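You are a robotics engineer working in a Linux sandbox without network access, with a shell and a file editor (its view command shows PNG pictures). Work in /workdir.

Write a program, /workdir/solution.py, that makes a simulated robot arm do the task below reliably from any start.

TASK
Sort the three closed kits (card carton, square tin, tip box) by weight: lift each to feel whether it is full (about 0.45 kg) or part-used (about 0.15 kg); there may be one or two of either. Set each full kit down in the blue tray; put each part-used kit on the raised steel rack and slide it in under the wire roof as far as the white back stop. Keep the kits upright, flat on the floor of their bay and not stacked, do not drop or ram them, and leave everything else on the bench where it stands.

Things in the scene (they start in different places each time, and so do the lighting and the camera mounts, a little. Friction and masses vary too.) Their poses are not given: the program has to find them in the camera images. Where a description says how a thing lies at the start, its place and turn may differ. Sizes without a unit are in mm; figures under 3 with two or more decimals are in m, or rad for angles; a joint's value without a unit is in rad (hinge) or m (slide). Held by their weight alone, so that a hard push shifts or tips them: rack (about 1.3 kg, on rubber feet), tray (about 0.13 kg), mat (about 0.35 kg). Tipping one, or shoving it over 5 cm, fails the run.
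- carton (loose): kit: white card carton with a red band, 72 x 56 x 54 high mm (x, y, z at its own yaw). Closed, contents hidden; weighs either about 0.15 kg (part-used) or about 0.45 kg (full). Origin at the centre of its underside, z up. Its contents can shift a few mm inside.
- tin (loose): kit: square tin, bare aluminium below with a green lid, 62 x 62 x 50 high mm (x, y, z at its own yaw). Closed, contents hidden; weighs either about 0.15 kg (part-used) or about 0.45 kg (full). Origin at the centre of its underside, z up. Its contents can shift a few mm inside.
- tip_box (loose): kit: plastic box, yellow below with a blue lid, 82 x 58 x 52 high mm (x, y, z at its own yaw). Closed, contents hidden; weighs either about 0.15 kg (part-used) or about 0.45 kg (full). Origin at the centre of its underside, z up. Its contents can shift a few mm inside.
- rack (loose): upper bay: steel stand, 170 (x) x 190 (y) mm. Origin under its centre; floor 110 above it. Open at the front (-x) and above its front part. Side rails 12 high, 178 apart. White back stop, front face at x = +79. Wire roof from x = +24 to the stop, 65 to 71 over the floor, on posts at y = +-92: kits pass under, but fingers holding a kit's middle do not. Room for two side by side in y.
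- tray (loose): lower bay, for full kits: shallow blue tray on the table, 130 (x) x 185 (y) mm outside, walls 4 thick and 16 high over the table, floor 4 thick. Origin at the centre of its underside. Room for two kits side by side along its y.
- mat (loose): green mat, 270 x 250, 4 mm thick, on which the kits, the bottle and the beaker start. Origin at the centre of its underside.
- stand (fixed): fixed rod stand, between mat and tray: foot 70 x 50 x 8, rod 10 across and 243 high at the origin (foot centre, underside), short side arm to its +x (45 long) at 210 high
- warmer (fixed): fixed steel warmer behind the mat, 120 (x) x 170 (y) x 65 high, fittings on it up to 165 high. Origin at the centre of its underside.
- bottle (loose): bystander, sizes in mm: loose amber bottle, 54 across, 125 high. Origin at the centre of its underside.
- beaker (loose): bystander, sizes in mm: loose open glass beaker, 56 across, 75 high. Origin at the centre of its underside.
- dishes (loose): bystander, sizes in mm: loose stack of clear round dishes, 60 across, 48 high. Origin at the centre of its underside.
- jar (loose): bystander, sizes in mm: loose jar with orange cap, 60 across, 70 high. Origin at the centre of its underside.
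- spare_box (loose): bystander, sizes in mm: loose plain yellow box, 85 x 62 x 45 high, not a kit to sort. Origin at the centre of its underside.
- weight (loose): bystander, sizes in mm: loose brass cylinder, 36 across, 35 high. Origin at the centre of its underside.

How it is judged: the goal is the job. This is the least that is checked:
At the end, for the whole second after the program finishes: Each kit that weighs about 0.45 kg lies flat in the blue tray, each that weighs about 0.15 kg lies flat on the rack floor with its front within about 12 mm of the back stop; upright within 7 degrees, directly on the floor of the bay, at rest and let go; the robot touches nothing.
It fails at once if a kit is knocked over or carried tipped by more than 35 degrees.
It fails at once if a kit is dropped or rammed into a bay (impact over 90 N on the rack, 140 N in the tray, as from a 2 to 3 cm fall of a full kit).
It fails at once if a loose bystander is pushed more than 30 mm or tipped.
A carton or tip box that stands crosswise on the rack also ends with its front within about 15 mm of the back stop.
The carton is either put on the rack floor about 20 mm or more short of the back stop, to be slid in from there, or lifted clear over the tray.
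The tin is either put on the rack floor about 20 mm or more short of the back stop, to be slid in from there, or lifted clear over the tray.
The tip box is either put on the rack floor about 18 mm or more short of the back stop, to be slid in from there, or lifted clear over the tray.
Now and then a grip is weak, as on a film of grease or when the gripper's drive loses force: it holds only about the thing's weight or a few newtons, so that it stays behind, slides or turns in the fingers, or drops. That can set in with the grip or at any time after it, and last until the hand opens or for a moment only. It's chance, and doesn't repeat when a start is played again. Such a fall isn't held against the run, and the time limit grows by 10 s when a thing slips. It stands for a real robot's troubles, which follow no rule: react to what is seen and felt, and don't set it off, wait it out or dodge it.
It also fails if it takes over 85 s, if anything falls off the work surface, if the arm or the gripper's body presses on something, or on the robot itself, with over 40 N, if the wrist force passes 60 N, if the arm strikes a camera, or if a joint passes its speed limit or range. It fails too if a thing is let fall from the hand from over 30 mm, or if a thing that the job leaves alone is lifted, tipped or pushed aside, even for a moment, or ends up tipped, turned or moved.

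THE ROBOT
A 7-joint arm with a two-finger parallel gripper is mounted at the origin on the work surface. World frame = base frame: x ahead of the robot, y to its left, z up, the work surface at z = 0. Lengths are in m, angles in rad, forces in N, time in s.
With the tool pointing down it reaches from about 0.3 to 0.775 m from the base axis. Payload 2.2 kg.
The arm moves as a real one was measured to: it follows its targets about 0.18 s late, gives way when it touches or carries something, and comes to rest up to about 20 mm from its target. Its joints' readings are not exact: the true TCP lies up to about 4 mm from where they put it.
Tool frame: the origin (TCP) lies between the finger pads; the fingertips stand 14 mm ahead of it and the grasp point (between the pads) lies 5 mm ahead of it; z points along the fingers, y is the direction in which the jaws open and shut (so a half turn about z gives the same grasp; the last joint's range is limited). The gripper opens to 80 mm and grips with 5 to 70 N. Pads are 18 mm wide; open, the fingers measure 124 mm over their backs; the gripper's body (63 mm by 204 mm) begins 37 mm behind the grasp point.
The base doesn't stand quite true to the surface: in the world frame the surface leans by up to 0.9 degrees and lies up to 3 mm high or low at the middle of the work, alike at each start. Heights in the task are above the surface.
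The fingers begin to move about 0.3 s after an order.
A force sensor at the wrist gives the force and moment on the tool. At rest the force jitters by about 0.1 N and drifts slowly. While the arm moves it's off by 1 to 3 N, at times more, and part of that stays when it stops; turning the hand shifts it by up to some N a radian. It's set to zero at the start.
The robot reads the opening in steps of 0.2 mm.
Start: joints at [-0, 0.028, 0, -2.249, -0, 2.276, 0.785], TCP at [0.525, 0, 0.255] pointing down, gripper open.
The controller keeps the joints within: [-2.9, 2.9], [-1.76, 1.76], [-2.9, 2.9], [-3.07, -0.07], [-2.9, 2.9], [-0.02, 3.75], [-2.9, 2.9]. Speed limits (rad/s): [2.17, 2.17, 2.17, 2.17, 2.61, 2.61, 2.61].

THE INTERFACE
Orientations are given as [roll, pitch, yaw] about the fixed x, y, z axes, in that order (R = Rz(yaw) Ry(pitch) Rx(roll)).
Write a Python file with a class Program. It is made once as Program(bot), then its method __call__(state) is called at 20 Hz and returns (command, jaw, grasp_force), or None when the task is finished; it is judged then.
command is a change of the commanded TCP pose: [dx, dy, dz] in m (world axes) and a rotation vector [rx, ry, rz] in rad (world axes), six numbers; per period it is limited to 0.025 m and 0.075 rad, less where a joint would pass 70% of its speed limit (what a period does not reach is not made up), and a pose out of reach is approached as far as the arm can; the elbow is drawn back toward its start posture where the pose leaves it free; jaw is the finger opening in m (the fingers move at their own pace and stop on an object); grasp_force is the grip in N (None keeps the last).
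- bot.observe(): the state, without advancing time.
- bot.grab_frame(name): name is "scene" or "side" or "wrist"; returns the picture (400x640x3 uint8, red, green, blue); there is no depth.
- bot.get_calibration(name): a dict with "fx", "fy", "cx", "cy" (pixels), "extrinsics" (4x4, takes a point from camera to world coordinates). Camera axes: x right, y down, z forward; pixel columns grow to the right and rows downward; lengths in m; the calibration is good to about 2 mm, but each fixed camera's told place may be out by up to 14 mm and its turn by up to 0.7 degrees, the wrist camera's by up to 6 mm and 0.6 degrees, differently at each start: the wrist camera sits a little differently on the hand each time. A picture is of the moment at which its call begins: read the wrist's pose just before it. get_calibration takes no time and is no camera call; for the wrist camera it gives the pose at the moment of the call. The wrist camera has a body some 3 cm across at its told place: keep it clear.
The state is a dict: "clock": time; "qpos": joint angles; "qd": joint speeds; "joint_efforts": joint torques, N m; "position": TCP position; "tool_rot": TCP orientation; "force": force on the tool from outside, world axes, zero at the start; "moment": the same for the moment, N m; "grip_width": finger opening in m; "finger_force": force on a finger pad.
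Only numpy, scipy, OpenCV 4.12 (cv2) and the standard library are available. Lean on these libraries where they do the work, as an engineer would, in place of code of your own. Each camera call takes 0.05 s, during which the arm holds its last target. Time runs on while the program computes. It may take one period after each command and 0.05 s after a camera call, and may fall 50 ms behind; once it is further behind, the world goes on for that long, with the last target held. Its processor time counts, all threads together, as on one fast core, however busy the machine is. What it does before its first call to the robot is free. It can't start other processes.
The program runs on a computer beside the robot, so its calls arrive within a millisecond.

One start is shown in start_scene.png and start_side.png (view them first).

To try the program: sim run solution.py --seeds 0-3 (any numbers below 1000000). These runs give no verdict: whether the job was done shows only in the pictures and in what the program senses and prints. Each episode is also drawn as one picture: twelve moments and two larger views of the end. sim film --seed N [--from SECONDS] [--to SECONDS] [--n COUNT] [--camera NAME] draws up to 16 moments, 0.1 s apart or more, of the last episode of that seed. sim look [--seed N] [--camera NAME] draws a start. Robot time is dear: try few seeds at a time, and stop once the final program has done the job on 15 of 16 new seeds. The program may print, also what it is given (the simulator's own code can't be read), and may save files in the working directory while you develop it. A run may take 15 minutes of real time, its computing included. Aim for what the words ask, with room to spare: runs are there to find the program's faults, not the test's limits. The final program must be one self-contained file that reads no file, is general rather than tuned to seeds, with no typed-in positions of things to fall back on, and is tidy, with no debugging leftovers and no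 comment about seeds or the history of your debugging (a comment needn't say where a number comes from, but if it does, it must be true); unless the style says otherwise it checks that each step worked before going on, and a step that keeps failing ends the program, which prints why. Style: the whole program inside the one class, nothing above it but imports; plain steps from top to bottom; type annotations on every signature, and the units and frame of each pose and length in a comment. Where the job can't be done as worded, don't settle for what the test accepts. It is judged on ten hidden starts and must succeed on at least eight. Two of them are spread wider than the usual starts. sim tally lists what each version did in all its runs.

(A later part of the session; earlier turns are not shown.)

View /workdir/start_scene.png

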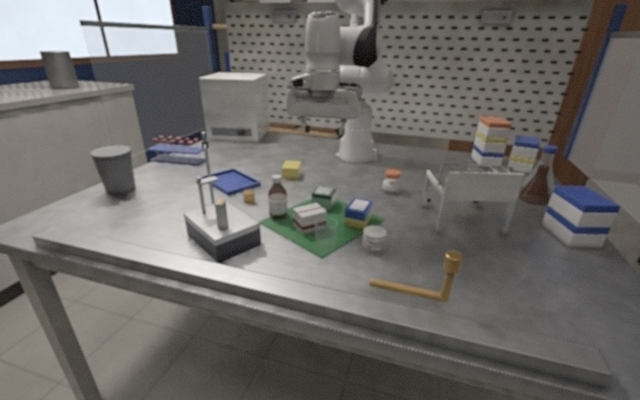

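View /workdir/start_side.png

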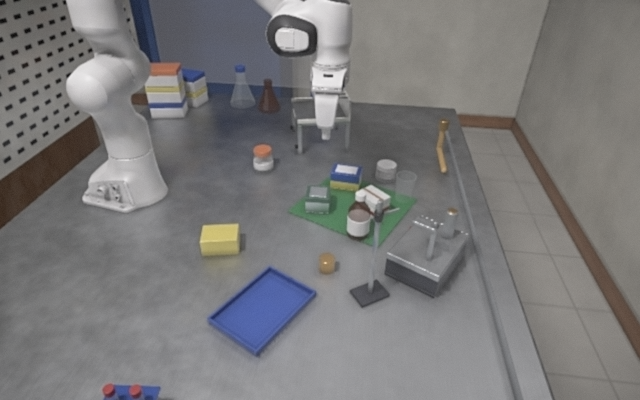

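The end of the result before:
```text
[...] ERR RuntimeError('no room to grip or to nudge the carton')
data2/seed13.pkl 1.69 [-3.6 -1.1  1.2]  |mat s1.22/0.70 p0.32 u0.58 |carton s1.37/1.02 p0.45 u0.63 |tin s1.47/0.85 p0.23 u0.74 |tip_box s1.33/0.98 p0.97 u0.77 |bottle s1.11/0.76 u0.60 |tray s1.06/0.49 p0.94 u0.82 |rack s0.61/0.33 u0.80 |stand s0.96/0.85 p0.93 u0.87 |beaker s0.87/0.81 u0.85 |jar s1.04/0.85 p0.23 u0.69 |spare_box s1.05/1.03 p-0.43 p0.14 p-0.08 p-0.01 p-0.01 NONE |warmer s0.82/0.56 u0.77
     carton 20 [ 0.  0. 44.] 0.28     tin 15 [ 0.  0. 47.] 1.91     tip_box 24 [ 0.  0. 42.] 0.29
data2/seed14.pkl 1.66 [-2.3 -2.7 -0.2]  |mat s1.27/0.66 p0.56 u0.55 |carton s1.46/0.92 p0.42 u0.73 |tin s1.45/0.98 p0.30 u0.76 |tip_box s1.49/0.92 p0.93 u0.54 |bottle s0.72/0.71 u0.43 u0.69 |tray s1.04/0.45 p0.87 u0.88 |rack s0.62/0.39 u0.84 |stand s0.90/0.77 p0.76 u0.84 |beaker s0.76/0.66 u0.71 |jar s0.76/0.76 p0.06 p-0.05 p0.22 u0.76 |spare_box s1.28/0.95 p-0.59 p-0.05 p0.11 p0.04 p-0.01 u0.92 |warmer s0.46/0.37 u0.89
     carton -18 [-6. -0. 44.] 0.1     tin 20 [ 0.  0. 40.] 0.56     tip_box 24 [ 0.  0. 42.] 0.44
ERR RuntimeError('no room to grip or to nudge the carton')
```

View /workdir/m0.png

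View /workdir/m1.png

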